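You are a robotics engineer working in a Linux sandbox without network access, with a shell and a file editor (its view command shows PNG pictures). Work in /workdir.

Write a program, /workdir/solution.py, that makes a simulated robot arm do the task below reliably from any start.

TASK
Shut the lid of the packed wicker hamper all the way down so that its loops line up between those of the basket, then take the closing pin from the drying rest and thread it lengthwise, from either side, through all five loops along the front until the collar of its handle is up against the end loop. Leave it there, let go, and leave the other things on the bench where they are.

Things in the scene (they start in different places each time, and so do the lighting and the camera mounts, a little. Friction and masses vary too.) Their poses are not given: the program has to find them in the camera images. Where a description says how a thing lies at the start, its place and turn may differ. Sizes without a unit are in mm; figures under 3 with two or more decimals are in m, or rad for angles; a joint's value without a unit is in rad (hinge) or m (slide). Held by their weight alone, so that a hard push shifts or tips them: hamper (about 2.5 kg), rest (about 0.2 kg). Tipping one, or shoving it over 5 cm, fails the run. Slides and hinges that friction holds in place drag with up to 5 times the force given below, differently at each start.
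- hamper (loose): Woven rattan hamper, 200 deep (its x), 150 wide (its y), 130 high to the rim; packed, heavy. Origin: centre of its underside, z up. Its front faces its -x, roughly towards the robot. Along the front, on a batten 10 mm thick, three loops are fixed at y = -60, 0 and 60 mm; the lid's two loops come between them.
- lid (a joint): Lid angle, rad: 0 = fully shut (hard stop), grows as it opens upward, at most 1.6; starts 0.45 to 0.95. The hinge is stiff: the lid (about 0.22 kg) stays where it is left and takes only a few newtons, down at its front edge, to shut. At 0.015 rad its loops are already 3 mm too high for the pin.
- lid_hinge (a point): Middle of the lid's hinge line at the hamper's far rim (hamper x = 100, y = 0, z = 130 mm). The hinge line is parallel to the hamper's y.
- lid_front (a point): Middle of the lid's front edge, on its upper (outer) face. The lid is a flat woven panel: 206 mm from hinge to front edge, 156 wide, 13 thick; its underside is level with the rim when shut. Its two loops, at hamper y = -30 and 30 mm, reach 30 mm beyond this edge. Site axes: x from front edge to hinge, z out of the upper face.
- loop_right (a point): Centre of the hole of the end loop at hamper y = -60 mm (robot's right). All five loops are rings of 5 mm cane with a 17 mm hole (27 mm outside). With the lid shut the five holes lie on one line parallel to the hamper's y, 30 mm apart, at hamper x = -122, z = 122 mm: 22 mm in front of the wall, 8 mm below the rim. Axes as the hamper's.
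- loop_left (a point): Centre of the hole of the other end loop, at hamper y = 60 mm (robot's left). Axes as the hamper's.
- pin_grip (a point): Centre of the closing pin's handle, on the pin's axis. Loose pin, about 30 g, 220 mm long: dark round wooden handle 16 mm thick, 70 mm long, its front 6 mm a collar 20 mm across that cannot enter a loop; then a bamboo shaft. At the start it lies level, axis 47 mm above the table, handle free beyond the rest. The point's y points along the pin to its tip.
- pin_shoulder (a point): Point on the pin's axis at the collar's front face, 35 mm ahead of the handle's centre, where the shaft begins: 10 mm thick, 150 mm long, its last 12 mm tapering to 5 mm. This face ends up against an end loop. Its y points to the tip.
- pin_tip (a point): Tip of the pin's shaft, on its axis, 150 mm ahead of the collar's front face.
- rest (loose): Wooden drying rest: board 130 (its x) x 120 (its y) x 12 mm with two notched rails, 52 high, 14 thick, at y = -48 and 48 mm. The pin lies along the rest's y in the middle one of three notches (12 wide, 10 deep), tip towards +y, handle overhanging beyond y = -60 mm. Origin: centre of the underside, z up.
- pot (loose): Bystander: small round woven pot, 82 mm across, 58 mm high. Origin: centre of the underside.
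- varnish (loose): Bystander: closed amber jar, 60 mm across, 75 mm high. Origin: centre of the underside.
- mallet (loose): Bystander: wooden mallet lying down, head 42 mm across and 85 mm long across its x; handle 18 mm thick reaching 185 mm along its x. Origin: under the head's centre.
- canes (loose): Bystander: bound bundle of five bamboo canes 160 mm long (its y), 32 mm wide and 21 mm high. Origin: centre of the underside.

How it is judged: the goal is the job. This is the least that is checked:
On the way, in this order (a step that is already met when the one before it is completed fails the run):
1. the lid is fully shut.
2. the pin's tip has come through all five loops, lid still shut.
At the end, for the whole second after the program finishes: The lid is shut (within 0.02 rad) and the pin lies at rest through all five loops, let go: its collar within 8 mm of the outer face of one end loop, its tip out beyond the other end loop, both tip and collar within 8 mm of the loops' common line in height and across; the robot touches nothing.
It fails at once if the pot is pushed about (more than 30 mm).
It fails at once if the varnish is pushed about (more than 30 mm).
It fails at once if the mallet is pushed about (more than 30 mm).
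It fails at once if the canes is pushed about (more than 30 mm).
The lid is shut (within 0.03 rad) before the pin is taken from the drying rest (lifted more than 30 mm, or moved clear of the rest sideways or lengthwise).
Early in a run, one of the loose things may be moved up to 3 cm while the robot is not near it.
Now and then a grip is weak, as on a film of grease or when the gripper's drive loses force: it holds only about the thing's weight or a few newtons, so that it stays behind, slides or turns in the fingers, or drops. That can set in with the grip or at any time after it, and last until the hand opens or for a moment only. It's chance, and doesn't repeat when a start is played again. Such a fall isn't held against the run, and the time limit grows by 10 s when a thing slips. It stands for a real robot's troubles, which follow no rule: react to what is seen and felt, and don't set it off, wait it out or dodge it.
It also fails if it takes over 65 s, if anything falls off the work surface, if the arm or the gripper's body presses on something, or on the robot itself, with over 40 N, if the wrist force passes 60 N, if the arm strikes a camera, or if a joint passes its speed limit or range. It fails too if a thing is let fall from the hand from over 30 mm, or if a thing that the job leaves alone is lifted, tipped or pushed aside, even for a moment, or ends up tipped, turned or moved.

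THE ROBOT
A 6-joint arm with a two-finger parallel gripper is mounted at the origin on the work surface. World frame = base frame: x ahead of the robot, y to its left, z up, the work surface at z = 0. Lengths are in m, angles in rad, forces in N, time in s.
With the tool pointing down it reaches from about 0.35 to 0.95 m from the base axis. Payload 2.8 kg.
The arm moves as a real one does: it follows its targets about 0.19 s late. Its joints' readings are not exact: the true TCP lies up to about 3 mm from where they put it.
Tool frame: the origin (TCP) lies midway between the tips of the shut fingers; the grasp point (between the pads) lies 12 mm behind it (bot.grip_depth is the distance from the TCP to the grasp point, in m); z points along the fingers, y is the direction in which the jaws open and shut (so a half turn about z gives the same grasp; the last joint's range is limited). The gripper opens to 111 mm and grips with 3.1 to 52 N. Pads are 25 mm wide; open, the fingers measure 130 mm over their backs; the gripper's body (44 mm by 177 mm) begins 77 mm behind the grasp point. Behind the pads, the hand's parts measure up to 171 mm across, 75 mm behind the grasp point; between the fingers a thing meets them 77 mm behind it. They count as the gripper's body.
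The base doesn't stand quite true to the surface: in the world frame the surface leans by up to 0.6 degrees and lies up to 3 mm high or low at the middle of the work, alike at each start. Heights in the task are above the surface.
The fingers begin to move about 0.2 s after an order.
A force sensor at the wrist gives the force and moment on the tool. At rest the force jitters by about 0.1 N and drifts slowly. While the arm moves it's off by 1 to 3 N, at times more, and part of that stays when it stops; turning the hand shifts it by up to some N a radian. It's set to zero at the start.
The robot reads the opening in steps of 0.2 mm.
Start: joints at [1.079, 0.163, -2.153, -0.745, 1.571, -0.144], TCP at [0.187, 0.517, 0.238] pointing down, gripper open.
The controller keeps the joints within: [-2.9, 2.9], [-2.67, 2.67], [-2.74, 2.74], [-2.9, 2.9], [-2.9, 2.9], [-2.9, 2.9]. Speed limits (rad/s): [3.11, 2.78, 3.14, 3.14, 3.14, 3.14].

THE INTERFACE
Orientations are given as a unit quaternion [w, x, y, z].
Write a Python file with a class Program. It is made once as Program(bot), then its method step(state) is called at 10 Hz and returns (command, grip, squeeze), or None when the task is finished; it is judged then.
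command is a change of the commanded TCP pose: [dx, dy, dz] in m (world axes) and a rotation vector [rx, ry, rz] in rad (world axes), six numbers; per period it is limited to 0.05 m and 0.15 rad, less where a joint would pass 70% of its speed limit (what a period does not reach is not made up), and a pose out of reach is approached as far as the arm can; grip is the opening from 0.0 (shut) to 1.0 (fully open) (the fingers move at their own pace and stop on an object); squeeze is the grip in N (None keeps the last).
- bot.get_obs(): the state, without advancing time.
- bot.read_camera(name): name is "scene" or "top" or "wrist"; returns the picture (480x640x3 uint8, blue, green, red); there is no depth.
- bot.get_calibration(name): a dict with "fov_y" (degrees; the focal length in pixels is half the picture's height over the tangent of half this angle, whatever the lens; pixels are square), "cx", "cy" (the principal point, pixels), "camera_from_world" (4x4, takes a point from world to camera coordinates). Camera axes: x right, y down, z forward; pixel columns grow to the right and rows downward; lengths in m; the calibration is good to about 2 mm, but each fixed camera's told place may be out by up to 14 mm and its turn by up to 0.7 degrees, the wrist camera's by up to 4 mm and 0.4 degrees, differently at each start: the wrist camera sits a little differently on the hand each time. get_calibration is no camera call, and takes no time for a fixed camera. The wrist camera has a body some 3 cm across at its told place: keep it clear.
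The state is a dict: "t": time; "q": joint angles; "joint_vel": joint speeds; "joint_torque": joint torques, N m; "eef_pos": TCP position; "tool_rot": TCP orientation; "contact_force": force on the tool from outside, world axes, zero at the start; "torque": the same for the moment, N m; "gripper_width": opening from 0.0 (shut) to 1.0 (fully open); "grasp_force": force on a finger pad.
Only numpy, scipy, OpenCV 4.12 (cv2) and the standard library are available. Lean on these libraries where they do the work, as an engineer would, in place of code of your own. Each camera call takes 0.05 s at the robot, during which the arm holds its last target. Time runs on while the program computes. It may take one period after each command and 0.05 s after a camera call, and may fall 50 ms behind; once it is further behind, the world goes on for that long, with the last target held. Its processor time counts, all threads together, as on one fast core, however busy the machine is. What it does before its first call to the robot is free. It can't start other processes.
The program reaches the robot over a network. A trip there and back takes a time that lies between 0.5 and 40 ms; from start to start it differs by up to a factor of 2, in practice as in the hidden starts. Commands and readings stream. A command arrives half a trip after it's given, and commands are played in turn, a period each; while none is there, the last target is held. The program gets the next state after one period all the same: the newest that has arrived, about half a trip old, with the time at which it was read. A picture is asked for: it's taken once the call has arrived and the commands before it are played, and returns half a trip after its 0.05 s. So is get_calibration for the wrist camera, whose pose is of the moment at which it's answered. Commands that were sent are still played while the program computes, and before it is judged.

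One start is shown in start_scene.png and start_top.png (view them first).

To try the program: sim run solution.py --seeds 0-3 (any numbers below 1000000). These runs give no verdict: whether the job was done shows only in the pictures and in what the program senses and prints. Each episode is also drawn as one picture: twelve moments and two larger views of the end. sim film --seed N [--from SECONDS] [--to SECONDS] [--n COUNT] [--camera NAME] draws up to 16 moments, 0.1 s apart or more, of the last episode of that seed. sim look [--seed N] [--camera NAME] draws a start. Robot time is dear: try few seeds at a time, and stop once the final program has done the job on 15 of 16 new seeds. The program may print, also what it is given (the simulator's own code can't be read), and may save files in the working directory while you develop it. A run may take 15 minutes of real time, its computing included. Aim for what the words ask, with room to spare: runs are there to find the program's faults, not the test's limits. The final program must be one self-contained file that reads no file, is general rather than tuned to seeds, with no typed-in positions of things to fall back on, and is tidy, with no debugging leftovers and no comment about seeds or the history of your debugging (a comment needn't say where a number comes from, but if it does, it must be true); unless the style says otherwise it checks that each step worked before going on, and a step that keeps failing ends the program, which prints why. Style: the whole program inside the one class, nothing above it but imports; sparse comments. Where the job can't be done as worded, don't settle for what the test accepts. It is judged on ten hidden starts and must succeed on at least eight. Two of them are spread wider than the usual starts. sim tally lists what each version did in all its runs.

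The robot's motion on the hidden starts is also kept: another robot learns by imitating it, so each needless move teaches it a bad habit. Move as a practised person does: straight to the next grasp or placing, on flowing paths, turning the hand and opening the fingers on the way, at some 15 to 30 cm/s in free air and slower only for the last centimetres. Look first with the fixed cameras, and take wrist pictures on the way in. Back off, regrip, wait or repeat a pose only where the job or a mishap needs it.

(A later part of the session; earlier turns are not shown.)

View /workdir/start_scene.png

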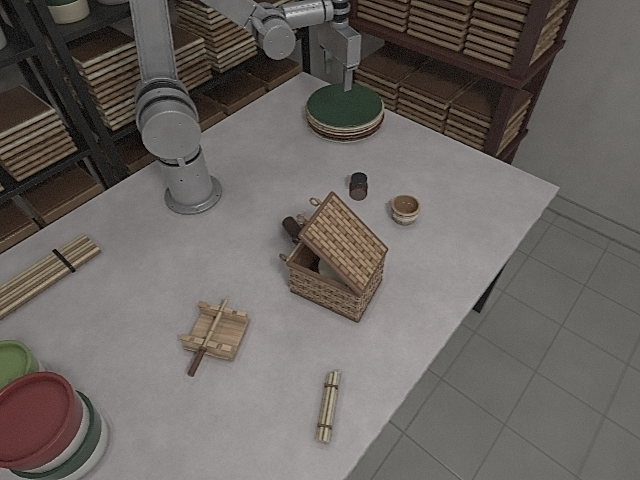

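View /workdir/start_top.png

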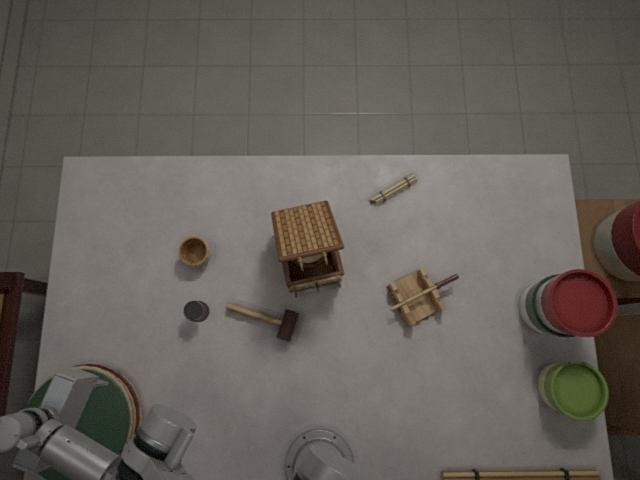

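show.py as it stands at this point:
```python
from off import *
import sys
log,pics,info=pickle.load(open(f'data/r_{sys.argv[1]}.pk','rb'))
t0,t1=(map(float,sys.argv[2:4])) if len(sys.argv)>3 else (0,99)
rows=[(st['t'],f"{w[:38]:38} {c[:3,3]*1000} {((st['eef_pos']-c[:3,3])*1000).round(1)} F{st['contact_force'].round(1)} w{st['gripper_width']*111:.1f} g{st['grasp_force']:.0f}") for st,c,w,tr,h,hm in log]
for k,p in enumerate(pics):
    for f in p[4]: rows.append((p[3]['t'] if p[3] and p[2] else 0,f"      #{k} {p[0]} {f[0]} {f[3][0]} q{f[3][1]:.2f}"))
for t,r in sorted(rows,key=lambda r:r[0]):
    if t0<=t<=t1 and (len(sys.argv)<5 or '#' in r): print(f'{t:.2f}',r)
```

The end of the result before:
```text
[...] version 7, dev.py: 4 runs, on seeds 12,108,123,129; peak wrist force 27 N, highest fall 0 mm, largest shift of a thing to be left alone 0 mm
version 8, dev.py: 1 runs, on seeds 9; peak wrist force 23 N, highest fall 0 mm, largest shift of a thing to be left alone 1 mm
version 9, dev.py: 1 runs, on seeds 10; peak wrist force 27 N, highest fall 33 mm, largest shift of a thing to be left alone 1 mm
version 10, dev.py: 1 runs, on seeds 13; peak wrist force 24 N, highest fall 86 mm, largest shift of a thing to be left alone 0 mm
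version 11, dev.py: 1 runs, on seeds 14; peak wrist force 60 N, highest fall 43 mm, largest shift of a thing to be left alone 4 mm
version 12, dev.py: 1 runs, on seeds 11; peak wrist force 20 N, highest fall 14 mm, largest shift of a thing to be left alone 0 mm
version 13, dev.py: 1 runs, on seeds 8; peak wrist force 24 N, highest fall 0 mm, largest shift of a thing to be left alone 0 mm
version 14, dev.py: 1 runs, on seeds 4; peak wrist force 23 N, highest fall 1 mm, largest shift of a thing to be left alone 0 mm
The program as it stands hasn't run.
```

```bash
cd /workdir && cat -n solution.py | sed -n '800,$p'; cat off.py pv.py; ls data | grep -E 'g1|g3|g4'
```

```text
   800	        ends = take(shade, np.array([-0.042, 0.044]), 0) - tone.mean(0)
   801	        bamboo = take(yellow, shaft, 0)
   802	        score = (np.clip(flanks, -0.4, 0.4).mean(0) + 0.6 * np.clip(ends, -0.4, 0.4).mean(0)
   803	                 + 6 * np.clip(take(red, handle, 0), 0, 0.04).mean(0) + 10 * np.clip(bamboo, 0, 0.04).mean(0)
   804	                 + 8 * np.clip(bamboo - take(red, shaft, 0), -0.03, 0.03).mean(0))
   805	        i, j = np.unravel_index(score.argmax(), score.shape)
   806	        return np.r_[places[j], yaws[i], 0], score[i, j]
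   807	
   808	    # --------------------------------------------------------- outline fitting
   809	
   810	    @staticmethod
   811	    def best(fits):
   812	        return max(fits, key=lambda fit: fit[1])
   813	
   814	    def fit_hamper(self, view, start, sigma, radii):
   815	        return self.fit(view, self.hamper_frames, self.hamper_outline, start, sigma, radii)
   816	
   817	    def fit_pin(self, view, start, sigma, radii, slide=0.0):
   818	        """Fits the pin, after sliding it by up to `slide` to where its ends, collar and nodes match."""
   819	        start = np.array(start, float)
   820	        if slide:
   821	            T = self.pin_frames(start)[0]
   822	            _, points, out, kind, _ = self.pin_outline(view, T[None])
   823	            across = out[:, 0] != 0
   824	            step = np.linalg.norm(view["eye"] - start[:3]) / 450
   825	            shifts = np.arange(-slide - 4 * step, slide + 4.5 * step, step)
   826	            pixels = self.project(view, self.apply(T, points[across, None] + shifts[:, None] * out[across, None]))
   827	            score = self.edge_scores(view, pixels, kind[across])[1] * self.visible(view, pixels)[:, 4:-4]
   828	            score = np.where(out[across, :1] > 0, score, score[:, ::-1])
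   829	            total = (maximum_filter1d(score, 7, axis=1) + 0.3 * score).sum(0)
   830	            start[:3] += shifts[4 + total.argmax()] * T[:3, 0]
   831	        return self.fit(view, self.pin_frames, self.pin_outline, start, sigma, radii)
   832	
   833	    def fit(self, view, frames_of, outline, start, sigma, radii):
   834	        """Fits a model's outline to a picture; returns its parameters and the share that matches."""
   835	        p, sigma = np.array(start, float), np.array(sigma)
   836	        for radius in radii:
   837	            frames = frames_of(p)
   838	            part, points, out, kind, weight = outline(view, frames)
   839	
   840	            def pixels(frames, points):
   841	                T = frames[part]
   842	                return self.project(view, np.einsum("nij,nj->ni", T[:, :3, :3], points) + T[:, :3, 3])
   843	
   844	            def loss(z):
   845	                """Cauchy weights for the edges, plain squares for the prior."""
   846	                edge, prior = z[:-len(p)], z[-len(p):]
   847	                return np.array([np.r_[weight[use] * np.log1p(edge), prior],
   848	                                 np.r_[weight[use] / (1 + edge), np.ones(len(p))], 0 * z])
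   849	
   850	            px = pixels(frames, points)
   851	            seen = self.visible(view, px)
   852	            if seen.sum() < 20:
   853	                return p, 0.0
   854	            normals = self.unit(pixels(frames, points + 1e-4 * out) - px)
   855	            offsets, found = self.find_edges(view, px, normals, kind, radius)
   856	            use = seen & found
   857	            slopes = np.array([((pixels(frames_of(p + 1e-5 * e), points) - px) * normals).sum(1) / 1e-5
   858	                               for e in np.eye(len(p))]).T
   859	            A = np.vstack([slopes[use] * sigma, np.eye(len(p))])
   860	            b = np.r_[offsets[use], (start - p) / sigma]
   861	            result = least_squares(lambda d: A @ d - b, np.zeros(len(p)), lambda d: A.copy(), loss=loss,
   862	                                   f_scale=max(radius / 6, 0.5), max_nfev=12, ftol=1e-3)
   863	            p = p + result.x * sigma
   864	        return p, weight[use] @ (abs(result.fun[:-len(p)]) < 1) / weight[seen].sum()
   865	
   866	    def edge_scores(self, view, pixels, kind):
   867	        """Edge strength along rows of pixels that run outwards, and its likeness to each row's kind."""
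   868	        bgr, wood, red, yellow, shade = (self.sample(view[name], pixels)
   869	                                         for name in ("bgr", "wood", "red", "yellow", "shade"))
   870	        slope = np.linalg.norm(bgr[:, 5:-3] - bgr[:, 3:-5], axis=2)
   871	        band = 1000 * np.clip(red[:, 4:-4] - np.maximum(red[:, :-8], red[:, 8:]), 0, 0.04)
   872	        strength = np.where(kind[:, None] == self.NODE_BAND, band, slope)
   873	        inside = np.choose(kind[:, None], (wood, np.clip((red - yellow) / 0.03, -0.7, 0.3), 0 * red, -5 * shade))
   874	        step = np.where(kind[:, None] == self.NODE_BAND, 0.6, np.clip(inside[:, 2:-6] - inside[:, 8:], 0, 1))
   875	        return strength, np.sqrt(strength) * (0.2 + step)
   876	
   877	    def find_edges(self, view, px, normals, kind, radius):
   878	        """The best edge along each normal: its offset in pixels, and whether there is one."""
   879	        t = np.arange(-radius - 4, radius + 5)
   880	        strength, score = self.edge_scores(view, px[:, None] + t[:, None] * normals[:, None], kind)
   881	        t = t[4:-4]
   882	        score = score * (1 - 0.4 * (t / radius) ** 2)
   883	        peak = (strength[:, 1:-1] >= strength[:, :-2]) & (strength[:, 1:-1] > strength[:, 2:])
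   884	        i, k = np.arange(len(px)), np.argmax(score[:, 1:-1] * peak, axis=1) + 1
   885	        left, mid, right = strength[i, k - 1], strength[i, k], strength[i, k + 1]
   886	        shift = 0.5 * (left - right) / np.minimum(left - 2 * mid + right, -1e-6)
   887	        return t[k] + np.clip(shift, -1, 1), peak[i, k - 1] & (mid > 7)
   888	
   889	    def hamper_outline(self, view, frames):
   890	        """Silhouette samples of the hamper, built of rounded convex solids: (part, corners, radius)."""
   891	        solids = [(0, self.corners((-0.098, 0.098), (-0.074, 0.074), (0.004, 0.126)), 0.004),
   892	                  (1, self.corners((-0.2015, -0.0035), (-0.0743, 0.0743), (0.0056,)), 0.0065)]
   893	        distance = np.linalg.norm(view["eye"] - frames[1, :3, 3])
   894	        if distance < 0.55:
   895	            a = np.arange(10) * np.pi / 5
   896	            ring = 0.0105 * np.c_[np.cos(a), 0 * a, np.sin(a)]
   897	            solids += [(0, ring + (-0.122, y, 0.122), 0.0025) for y in (-0.06, 0, 0.06)]
   898	            solids += [(1, ring + (-0.222, y, -0.008), 0.0025) for y in (-0.03, 0.03)]
   899	        samples, hulls = [], []
   900	        for k, (part, vertices, radius) in enumerate(solids):
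   901	            T = frames[part]
   902	            px = np.float32(self.project(view, self.apply(T, vertices)))
   903	            i = cv2.convexHull(px, returnPoints=False)[:, 0]
   904	            j = np.roll(i, -1)
   905	            hulls.append((px[i], self.unit((px[j] - px[i])[:, ::-1] * (1, -1))))
   906	            spacing = 12 if k < 2 and distance < 0.55 else 5
   907	            counts = np.minimum(np.linalg.norm(px[j] - px[i], axis=1) / spacing, 30).astype(int)
   908	            edge = np.repeat(np.arange(len(i)), counts)
   909	            t = np.concatenate([(np.arange(n) + 0.5) / max(n, 1) for n in counts])
   910	            along = (vertices[j] - vertices[i])[edge]
   911	            points = vertices[i][edge] + t[:, None] * along
   912	            out = self.unit(np.cross(along, points - self.apply(np.linalg.inv(T), view["eye"])))
   913	            points = points + radius * out
   914	            samples.append((np.full(len(t), part), points, out, np.full(len(t), k),
   915	                            self.project(view, self.apply(T, points))))
   916	        part, points, out, solid, px = map(np.concatenate, zip(*samples))
   917	        keep = np.ones(len(px), bool)
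   918	        for k, (starts, normals) in enumerate(hulls):
   919	            outside = (px @ normals.T - (starts * normals).sum(1)).max(1)
   920	            keep &= (solid == k) | (outside > 420 * (solids[k][2] + 0.003) / distance)
   921	        return part[keep], points[keep], out[keep], np.full(keep.sum(), self.WOOD_EDGE), np.ones(keep.sum())
   922	
   923	    def pin_outline(self, view, frames):
   924	        """Samples on the pin's flanks, its two ends, its collar's face and its bamboo nodes."""
   925	        eye = self.apply(np.linalg.inv(frames[0]), view["eye"])
   926	        x, up = np.array([1.0, 0, 0]), self.unit(eye * (0, 1, 1))
   927	        side = np.cross(up, x)
   928	        flanks = ([(a, 0.0077) for a in np.linspace(-0.029, 0.025, 10)] + [(0.031, 0.01), (0.033, 0.01)]
   929	                  + [(a, 0.0049) for a in np.arange(0.040, 0.172, 0.006)] + [(0.179, 0.00375)])
   930	        rows = [(a * x + s * r * side, s * side, self.WOOD_EDGE) for a, r in flanks for s in (-1, 1)]
   931	        across = [(-0.0347, 0.007 if eye[0] > -0.035 else -0.007, -1, self.WOOD_EDGE),
   932	                  (0.035, 0.005 if eye[0] > 0.035 else 0.01, 1, self.COLLAR_EDGE),
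   933	                  (0.184, 0.0025 if eye[0] < self.TIP else -0.0025, 1, self.WOOD_EDGE)]
   934	        for a, r, s, kind in across + [(a, 0.0053, 1, self.NODE_BAND) for a in self.NODES]:
   935	            rows += [(a * x + r * (np.cos(b) * up + np.sin(b) * side), s * x, kind)
   936	                     for b in np.linspace(-0.3, 0.3, 5)]
   937	        points, out, kind = map(np.array, zip(*rows))
   938	        return np.zeros(len(rows), int), points, out, kind, np.where(out[:, 0] != 0, 3.0, 1.0)
   939	
   940	    def finger_outline(self, view, frames):
   941	        """Samples on the outline of the two fingertips, wide open."""
   942	        rows = []
   943	        for (a, b), s, t in itertools.product(self.FINGER_EDGES, (1, -1), np.linspace(0.15, 0.85, 6)):
   944	            a, b = np.multiply((a, b), (1, s, 1))
   945	            rows.append((a + t * (b - a), s * self.unit(np.cross(b - a, a - view["eye"]))))
   946	        points, out = map(np.array, zip(*rows))
   947	        return np.zeros(len(rows), int), points, out, np.full(len(rows), self.DARK_EDGE), np.ones(len(rows))
import pickle,time,glob,cv2,numpy as np
from solution import *
np.set_printoptions(precision=4,suppress=True,linewidth=190)
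class Bot:
    grip_depth=.0115
    def set(b,im,a,c): b.im,b.q=im,[a,c]
    def get_obs(b): return b.q.pop(0)
    def read_camera(b,n): return b.im
class D(Program):
    def find_edges(s,view,px,n,kind,r):
        o,f=super().find_edges(view,px,n,kind,r); m=s.visible(view,px); s.dbg=(px[m],(px+n*o[:,None])[m&f],np.where(m&f,o,np.nan),kind); return o,f
    def fit(s,*a):
        s.last=super().fit(*a); return s.last
s=D(Bot())
def look(p,h=False): s.bot.set(*p[1:4]); return s.look(h)
def draw(im,z=2):
    im=cv2.resize(im,None,fx=z,fy=z,interpolation=cv2.INTER_CUBIC)
    for P,c in zip(s.dbg[:2],((0,255,0),(0,0,255))):
        for p in P: cv2.circle(im,tuple(np.round(p*z+(z-1)/2).astype(int)),1,c,-1)
    return im
def sheet(T,n,f='a.png'):
    T=list(T)
    while len(T)%n: T.append(T[0]*0)
    cv2.imwrite(f,np.vstack([np.hstack(T[i:i+n]) for i in range(0,len(T),n)]))
def load(n):
    log,pics,info=pickle.load(open(f'data/r_{n}.pk','rb'));s.lens=info['lens'];s.mount=info['mount'];s.hamper=info['hamper'].copy();return log,pics,info
def view(p,fp=False):
    if p[0]!='wrist': return s.make_view(p[1],p[5],p[5]['camera_from_world'])
    s.bot.set(*p[1:4]); return s.look(fp)
from off import *
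import sys
log,pics,info=load(sys.argv[1]);T=[]
for k in map(int,sys.argv[2:]):
    p=pics[k]
    if not p[4]: T.append(p[1]);continue
    f=max(p[4],key=lambda f:f[3][1]);v=view(p,'pin' in f[1])
    if f[0] in('grip','check_grip') or np.linalg.norm(f[3][0][:2])<.1: v=s.in_hand(v)
    s.dbg=([],[])
    if 'hamper' in f[1]: s.fit_hamper(v,f[3][0],(1e-6,)*6,(3,))
    else: s.fit_pin(v,f[3][0],(1e-6,)*5,(3,))
    T.append(cv2.putText(draw(p[1],1),str(k),(10,30),0,1,(0,255,255)))
sheet(T,3)
r_515_246_g3.pk
r_586_91_g1.pk
r_593_24_g4.pk
```

```bash
cd /workdir && python3 show.py 586_91_g1 11 40 f | cut -c1-150 | head -120; python3 show.py 515_246_g3 12 25 | cut -c1-170 | head -150
```

```text
11.26       #20 wrist check_grip [ 0.0017  0.0005  0.0104 -0.0029  0.0013] q0.99
11.81       #21 wrist check_grip [ 0.0018  0.0006  0.0106 -0.0014  0.0055] q0.96
14.51       #23 wrist <genexpr> [ 0.5423 -0.1792  0.1101  1.8714  0.0978] q0.24
14.51       #23 wrist <genexpr> [ 0.5349 -0.2039  0.0283  1.7687 -0.3962] q0.90
14.51       #23 wrist <genexpr> [ 0.5349 -0.2039  0.0284  1.7687 -0.3968] q0.90
14.51       #23 wrist <genexpr> [ 0.5359 -0.2062  0.0072  1.7447  0.467 ] q0.59
14.51       #23 wrist <genexpr> [ 0.5325 -0.1993  0.0625  1.7546 -0.063 ] q0.41
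14.51       #23 wrist <genexpr> [ 0.5286 -0.224   0.0037  1.6908 -0.1658] q0.54
14.51       #23 wrist <genexpr> [ 0.5344 -0.2025  0.0313  1.7681 -0.4091] q0.78
14.51       #23 wrist <genexpr> [ 0.5242 -0.1591  0.0984  1.7541 -0.0184] q0.48
14.51       #23 wrist <genexpr> [ 0.5232 -0.1521  0.0873  1.7595 -0.3049] q0.52
14.51       #23 wrist <genexpr> [ 0.5234 -0.1581  0.1087  1.7392  0.3267] q0.38
14.98       #24 wrist track_pin [ 0.5349 -0.2041  0.027   1.7698 -0.3981] q0.88
14.98       #24 wrist track_pin [ 0.5365 -0.2113  0.0159  1.7669 -0.3133] q0.78
15.33       #25 wrist track_pin [ 0.5351 -0.204   0.0267  1.7696 -0.3826] q0.88
15.68       #26 wrist track_pin [ 0.5349 -0.203   0.0297  1.7698 -0.3999] q0.90
16.03       #27 wrist track_pin [ 0.5351 -0.2029  0.03    1.7696 -0.408 ] q0.89
17.28       #28 wrist grip [-0.0048  0.0007  0.0126 -0.0132 -0.0792] q0.99
17.28       #28 wrist grip [-0.0047  0.0008  0.0127 -0.0138 -0.0823] q0.98
17.64       #29 wrist check_grip [-0.0047  0.0008  0.0128 -0.0146 -0.0805] q0.99
17.99       #30 wrist check_grip [-0.0047  0.0007  0.0127 -0.014  -0.0785] q0.95
18.39       #32 wrist check_grip [-0.0048  0.0006  0.0127 -0.0138 -0.0775] q0.98
18.74       #33 wrist check_grip [-0.0047  0.0007  0.0126 -0.0136 -0.078 ] q0.99
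19.10       #34 wrist check_grip [-0.0047  0.0007  0.0127 -0.0134 -0.0791] q0.99
19.45       #35 wrist check_grip [-0.0047  0.0007  0.0127 -0.0135 -0.0798] q0.99
20.00       #36 wrist check_grip [-0.0047  0.0007  0.0127 -0.0135 -0.0797] q0.99
20.55       #37 wrist check_grip [-0.0047  0.0007  0.0127 -0.0136 -0.0794] q0.99
21.10       #38 wrist check_grip [-0.0047  0.0007  0.0127 -0.0138 -0.0797] q0.97
21.66       #39 wrist check_grip [-0.0046  0.0007  0.013  -0.0131 -0.0838] q0.97
22.31       #40 wrist check_grip [-0.0045  0.0006  0.0131 -0.0127 -0.0851] q0.86
23.56       #41 wrist let_go [ 0.514  -0.0689  0.1222  1.7811  0.0005] q0.46
23.91       #42 wrist track_pin [ 0.5146 -0.0715  0.1211  1.7804  0.0004] q0.41
23.91       #42 wrist track_pin [ 0.5107 -0.0537  0.1232  1.7801  0.0046] q0.93
25.17       #43 wrist grip [-0.0065  0.0007  0.0088 -0.0027  0.0025] q0.74
25.17       #43 wrist grip [-0.0068  0.0007  0.008  -0.0028  0.0061] q0.81
25.62       #44 wrist check_grip [-0.007   0.0006  0.0075 -0.0025  0.0096] q0.84
26.77       #45 wrist grip [-0.0031  0.0001  0.0108 -0.012  -0.0015] q0.35
28.92       #46 wrist <genexpr> [ 0.5104 -0.052   0.1225  1.779   0.0189] q0.81
28.92       #46 wrist <genexpr> [ 0.5183 -0.086   0.0676  1.7589  0.1307] q0.48
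28.92       #46 wrist <genexpr> [ 0.5225 -0.1084  0.088   1.7656 -0.0737] q0.27
28.92       #46 wrist <genexpr> [ 0.5166 -0.0772  0.0933  1.7553  0.3484] q0.58
28.92       #46 wrist <genexpr> [ 0.5133 -0.0604  0.088   1.7705  0.0165] q0.73
28.92       #46 wrist <genexpr> [ 0.5173 -0.0848  0.1146  1.7799 -0.1209] q0.42
28.92       #46 wrist <genexpr> [ 0.5107 -0.0522  0.1182  1.7434  0.6512] q0.65
28.92       #46 wrist <genexpr> [ 0.5104 -0.052   0.1225  1.779   0.0185] q0.81
28.92       #46 wrist <genexpr> [ 0.5107 -0.0518  0.11    1.7823 -0.0998] q0.80
28.92       #46 wrist <genexpr> [ 0.5126 -0.0593  0.107   1.762   0.2883] q0.92
29.29       #47 wrist track_pin [ 0.5125 -0.0597  0.1064  1.7628  0.2765] q0.88
29.29       #47 wrist track_pin [ 0.5125 -0.0597  0.1065  1.7625  0.2766] q0.87
29.65       #48 wrist track_pin [ 0.5128 -0.0633  0.1097  1.7642  0.286 ] q0.80
30.00       #49 wrist track_pin [ 0.5116 -0.0559  0.1167  1.7762  0.0662] q0.74
30.35       #50 wrist track_pin [ 0.5131 -0.0575  0.12    1.798   0.0247] q0.81
12.04       #19 wrist check_grip [ 0.0034  0.0005  0.0118 -0.0013 -0.0055] q0.96
12.14 thread_pin/push_pin                    [436.1496 -19.0598 113.3269] [  2.  -10.4   0.5] F[-0.5  0.3 -0.3] w15.5 g25
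12.24 thread_pin/push_pin                    [435.4183 -14.6196 113.3271] [  2.1 -11.5   0.5] F[ 0.  -0.4 -0.2] w15.5 g25
12.34 thread_pin/push_pin                    [434.6871 -10.1795 113.3273] [  2.1 -11.9   0.4] F[-0.   0.6  0.6] w15.5 g25
12.40       #20 wrist check_grip [ 0.0034  0.0005  0.0123 -0.0016  0.0055] q0.90
12.50 thread_pin/push_pin                    [433.9559  -5.7393 113.3276] [  1.8 -10.1   0.3] F[ 0.7 -0.1 -0.1] w15.5 g25
12.60 thread_pin/push_pin                    [433.2247  -1.2991 113.3278] [  2.  -11.3   0.3] F[ 0.1 -0.5 -0.8] w15.5 g25
12.70 thread_pin/push_pin                    [432.4935   3.1411 113.328 ] [  2.1 -11.8   0.2] F[ 0.6  0.1 -0.5] w15.5 g25
12.80 thread_pin/push_pin                    [431.7623   7.5813 113.3283] [  2.1 -11.9   0.2] F[ 0.7 -0.4  0.1] w15.5 g25
12.90 thread_pin/push_pin                    [430.6248  14.4883 113.3285] [  2.4 -14.3   0.1] F[ 1.3  0.1 -1. ] w15.5 g25
12.95       #21 wrist check_grip [ 0.0034  0.0004  0.0121 -0.0004 -0.003 ] q0.96
13.05 thread_pin/push_pin                    [429.3249  22.382  113.3289] [  2.7 -16.1   0. ] F[ 0.7 -0.8 -1.1] w15.5 g25
13.15 thread_pin/push_pin                    [428.0249  30.2756 113.3293] [  3.3 -19.5  -0. ] F[ 1.1  0.  -0.1] w15.5 g25
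13.25 thread_pin/push_pin                    [426.725   38.1693 113.3297] [  3.5 -20.9  -0.1] F[ 0.4  0.3 -0.8] w15.5 g25
13.35 thread_pin/push_pin                    [425.4251  46.063  113.3301] [  3.5 -21.3  -0.1] F[ 0.2 -0.  -1. ] w15.5 g25
13.45 thread_pin/push_pin                    [424.1251  53.9567 113.3309] [  3.6 -21.1  -0.1] F[-0.  -0.1  0.1] w15.5 g25
13.50       #22 wrist check_grip [ 0.0034  0.0004  0.012  -0.0003 -0.0006] q0.94
13.60 thread_pin/push_pin                    [422.8252  61.8504 113.3313] [  3.1 -18.4  -0.1] F[ 0.6  0.1 -0.5] w15.5 g25
13.70 thread_pin/push_pin                    [421.5252  69.744  113.3317] [  3.4 -20.3  -0.1] F[ 0.4  0.2 -0.8] w15.5 g25
13.80 thread_pin/push_pin                    [420.2253  77.6377 113.3321] [  3.5 -21.1  -0.1] F[ 1.3  0.9 -0.2] w15.5 g25
13.90 thread_pin/push_pin                    [418.9253  85.5314 113.3325] [  3.6 -21.3  -0.1] F[ 0.8  0.7 -0.2] w15.5 g25
14.00 thread_pin/push_pin                    [417.6254  93.4251 113.3326] [  3.6 -21.3  -0.1] F[ 0.6  0.4 -0.1] w15.5 g25
14.06       #23 wrist check_grip [ 0.0034  0.0004  0.0121  0.0001 -0.0017] q0.91
14.16 thread_pin/push_pin                    [416.3255 101.3187 113.333 ] [  2.9 -18.2  -0. ] F[-0.5 -0.6 -1. ] w15.5 g25
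14.26 thread_pin/push_pin                    [415.0255 109.2124 113.3334] [  3.  -20.3  -0. ] F[ 0.8 -0.2 -0.4] w15.5 g25
14.36 thread_pin/push_pin                    [413.7256 117.1061 113.3338] [  2.8 -21.2  -0. ] F[ 0.5  1.5 -0.2] w15.9 g3
14.46 thread_pin/push_pin                    [412.4582 124.8021 113.3342] [  2.2 -21.2  -0. ] F[ 0.6  0.7 -0.5] w15.9 g3
14.56 thread_pin/push_pin                    [411.571  130.1894 113.3345] [  1.  -18.7  -0. ] F[-0.3  1.3  0.3] w16.8 g0
14.66 thread_pin/push_pin                    [410.95   133.9604 113.3347] [  1.7 -14.7   1. ] F[-0.3  0.1 -0.2] w17.0 g0
14.76 thread_pin/push_pin                    [410.5153 136.6002 113.3348] [  2.8 -10.5   2.1] F[ 0.9  0.6 -0.5] w17.0 g0
14.86 thread_pin/push_pin                    [410.3134 137.826  113.3349] [ 2.9 -6.7  1.8] F[-0.7 -1.7  2.7] w15.5 g25
14.96 thread_pin/push_pin                    [410.3134 137.826  113.3349] [ 2.7 -3.2  1.3] F[-2.4 -5.  13.7] w15.5 g25
15.06 thread_pin/release                     [410.3134 137.826  113.3349] [ 2.4 -1.   1.1] F[-2.6 -5.4 17.5] w15.5 g25
15.11       #24 wrist check_grip [-0.0078  0.0009  0.0103 -0.0026  0.0024] q0.86
15.21 thread_pin/release                     [410.3134 137.826  113.3349] [2.1 0.2 0.9] F[-1.6 -6.5 21.1] w15.5 g25
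15.31 thread_pin/release                     [410.3134 137.826  113.3349] [2.1 0.3 0.9] F[-1.6 -6.6 21.9] w15.5 g25
15.41 thread_pin/reach                       [411.0141 132.0966 111.8819] [0.8 6.4 1.6] F[ 0.5  0.5 -0.3] w23.0 g0
15.51 thread_pin/reach                       [411.6036 127.2774 110.6596] [-0.1 11.3  2.3] F[0.2 0.4 0.5] w26.5 g0
15.61 thread_pin/grip                        [411.6036 127.2774 110.6596] [-0.5 11.1  1.2] F[ 0.3  0.9 -0. ] w27.0 g0
15.71 thread_pin/grip                        [411.6036 127.2774 110.6596] [ 0.3  7.8 -0.1] F[ 1.5 -0.6  0.6] w27.0 g0
15.81 thread_pin/grip                        [411.6036 127.2774 110.6596] [ 0.4  4.1 -1.1] F[ 0.5 -0.3  0.3] w27.0 g0
15.91 thread_pin/grip                        [411.6036 127.2774 110.6596] [ 0.1  2.1 -1.5] F[0.9 0.1 0. ] w19.5 g0
16.01 thread_pin/grip                        [411.6036 127.2774 110.6596] [ 0.1  1.2 -1.4] F[ 0.6  0.2 -0.5] w15.5 g25
16.11 thread_pin/push_pin                    [411.7109 129.7243 110.7793] [-0.1 -1.6 -1.6] F[ 0.6  0.5 -0.1] w15.5 g25
16.16       #25 wrist grip [-0.0059  0.0005  0.0143 -0.0066 -0.0074] q0.93
16.16       #25 wrist grip [-0.0059  0.0006  0.0144 -0.0069 -0.0092] q0.93
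16.26 thread_pin/push_pin                    [410.8984 134.6579 110.7796] [ 0.8 -6.8 -1.5] F[0.5 0.4 0.1] w15.5 g25
16.36 thread_pin/push_pin                    [410.2464 138.6171 110.7798] [  1.5 -11.5  -1.5] F[1.1 0.1 0.3] w15.5 g25
16.46 thread_pin/push_pin                    [409.79   141.3885 110.7799] [  1.3 -12.6  -1.5] F[1.3 0.9 0.3] w15.5 g25
16.56 thread_pin/push_pin                    [409.5376 142.9216 110.78  ] [ 0.1 -9.6 -1.5] F[ 2.5 -1.3  2.7] w15.5 g25
16.66 thread_pin/push_pin                    [409.5376 142.9216 110.78  ] [-0.2 -5.  -1. ] F[ 0.7  0.3 -0.3] w15.5 g25
16.76 thread_pin/release                     [409.5376 142.9216 110.78  ] [-0.3 -1.8 -0.8] F[1.2 0.5 0.5] w15.5 g25
16.82       #26 wrist check_grip [-0.0065  0.0004  0.0131 -0.0102  0.0034] q0.87
16.92 thread_pin/release                     [409.5376 142.9216 110.78  ] [-0.2  0.1 -1. ] F[0.5 0.  0.4] w15.5 g25
17.02 thread_pin/release                     [409.5376 142.9216 110.78  ] [-0.1  0.3 -1. ] F[ 0.6 -0.3  0.5] w15.5 g25
17.12 thread_pin/reach                       [410.1661 137.1174 110.6807] [-0.7  6.  -1. ] F[ 0.1  0.4 -0. ] w23.0 g0
17.22 thread_pin/reach                       [410.5291 133.7644 110.6233] [-1.1  9.3 -0.9] F[ 0.4  0.1 -0. ] w26.5 g0
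17.32 thread_pin/grip                        [410.5291 133.7644 110.6233] [-0.9  8.8 -0.9] F[ 0.2  0.5 -0.1] w27.0 g0
17.42 thread_pin/grip                        [410.5291 133.7644 110.6233] [ 0.3  5.8 -0.9] F[1.3 0.2 0.8] w27.0 g0
17.52 thread_pin/grip                        [410.5291 133.7644 110.6233] [ 1.3  2.9 -0.9] F[ 0.2 -0.5 -0.1] w27.0 g0
17.62 thread_pin/grip                        [410.5291 133.7644 110.6233] [ 1.4  1.5 -1.2] F[0.1 0.4 0.1] w19.5 g0
17.72 thread_pin/grip                        [410.5291 133.7644 110.6233] [ 0.3  0.8 -1.8] F[0.7 0.8 1.2] w15.5 g25
17.82 thread_pin/push_pin                    [410.4745 136.3673 111.8699] [ 0.2 -2.  -3. ] F[0.6 0.8 0.4] w15.5 g25
17.87       #27 wrist grip [ 0.002   0.0004  0.0132 -0.0074  0.0056] q0.83
17.87       #27 wrist grip [ 0.0019  0.0004  0.013  -0.0082  0.0128] q0.83
17.97 thread_pin/push_pin                    [410.094  138.6778 111.87  ] [ 0.4 -4.4 -2.9] F[ 0.9 -0.3  0.3] w15.5 g25
18.07 thread_pin/push_pin                    [410.0187 139.1354 111.87  ] [ 0.8 -4.2 -1.9] F[ 0.7  0.7 -0.4] w15.5 g25
18.17 thread_pin/push_pin                    [410.0187 139.1354 111.87  ] [ 1.5 -3.7 -0.3] F[ 0.5  0.2 -0.1] w15.5 g25
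18.27 let_go/release                         [410.0187 139.1354 111.87  ] [ 1.4 -3.2  0.2] F[ 0.8  0.  -0.6] w15.5 g25
18.32       #28 wrist check_grip [ 0.0025  0.0004  0.0138 -0.0086  0.0149] q0.89
18.42 let_go/release                         [410.0187 139.1354 111.87  ] [-0.1 -1.5 -0.4] F[ 0.5 -0.2 -0.2] w15.5 g25
18.52 let_go/release                         [410.0187 139.1354 111.87  ] [-0.6 -0.7 -0.6] F[ 0.4 -0.1 -0.1] w15.5 g25
18.62 let_go/reach                           [410.0269 139.0854 120.8699] [-0.8 -0.2 -9.7] F[ 0.7 -0.   0. ] w23.0 g0
18.72 let_go/reach                           [410.0427 138.9894 138.1583] [ -1.4   0.1 -27.2] F[ 0.8 -0.2 -0.2] w26.5 g0
18.82 let_go/reach                           [410.0561 138.9081 152.7932] [ -3.5  -0.  -40.2] F[ 0.9  0.3 -1. ] w27.0 g0
18.92 let_go/reach                           [410.067  138.8418 164.7292] [ -3.6   0.  -42.3] F[ 0.   1.  -1.6] w27.0 g0
19.02 let_go/reach                           [410.0754 138.7908 173.8935] [ -2.1   0.3 -35.5] F[-0.5 -0.9  1.4] w27.0 g0
19.12 let_go/reach                           [410.0811 138.7561 180.1448] [ -1.    0.5 -26.4] F[-0.6 -0.1  0.9] w27.0 g0
19.22 let_go/reach                           [410.0827 138.7465 181.8689] [ -0.8   0.5 -16.2] F[-0.3  0.8 -0.1] w27.0 g0
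19.32 let_go/halt                            [410.0832 138.7437 182.3862] [-0.9  0.5 -8.2] F[1.1 0.  0.4] w27.0 g0
19.42 let_go/halt                            [410.0833 138.7428 182.5413] [-0.8  0.5 -3.2] F[0.1 0.5 0.8] w27.0 g0
19.52                                        [410.0833 138.7428 182.5413] [-0.7  0.5 -1.6] F[0.6 0.7 0.1] w27.0 g0
19.57       #29 wrist let_go [0.411  0.1408 0.1227 1.7243 0.0007] q1.00
```

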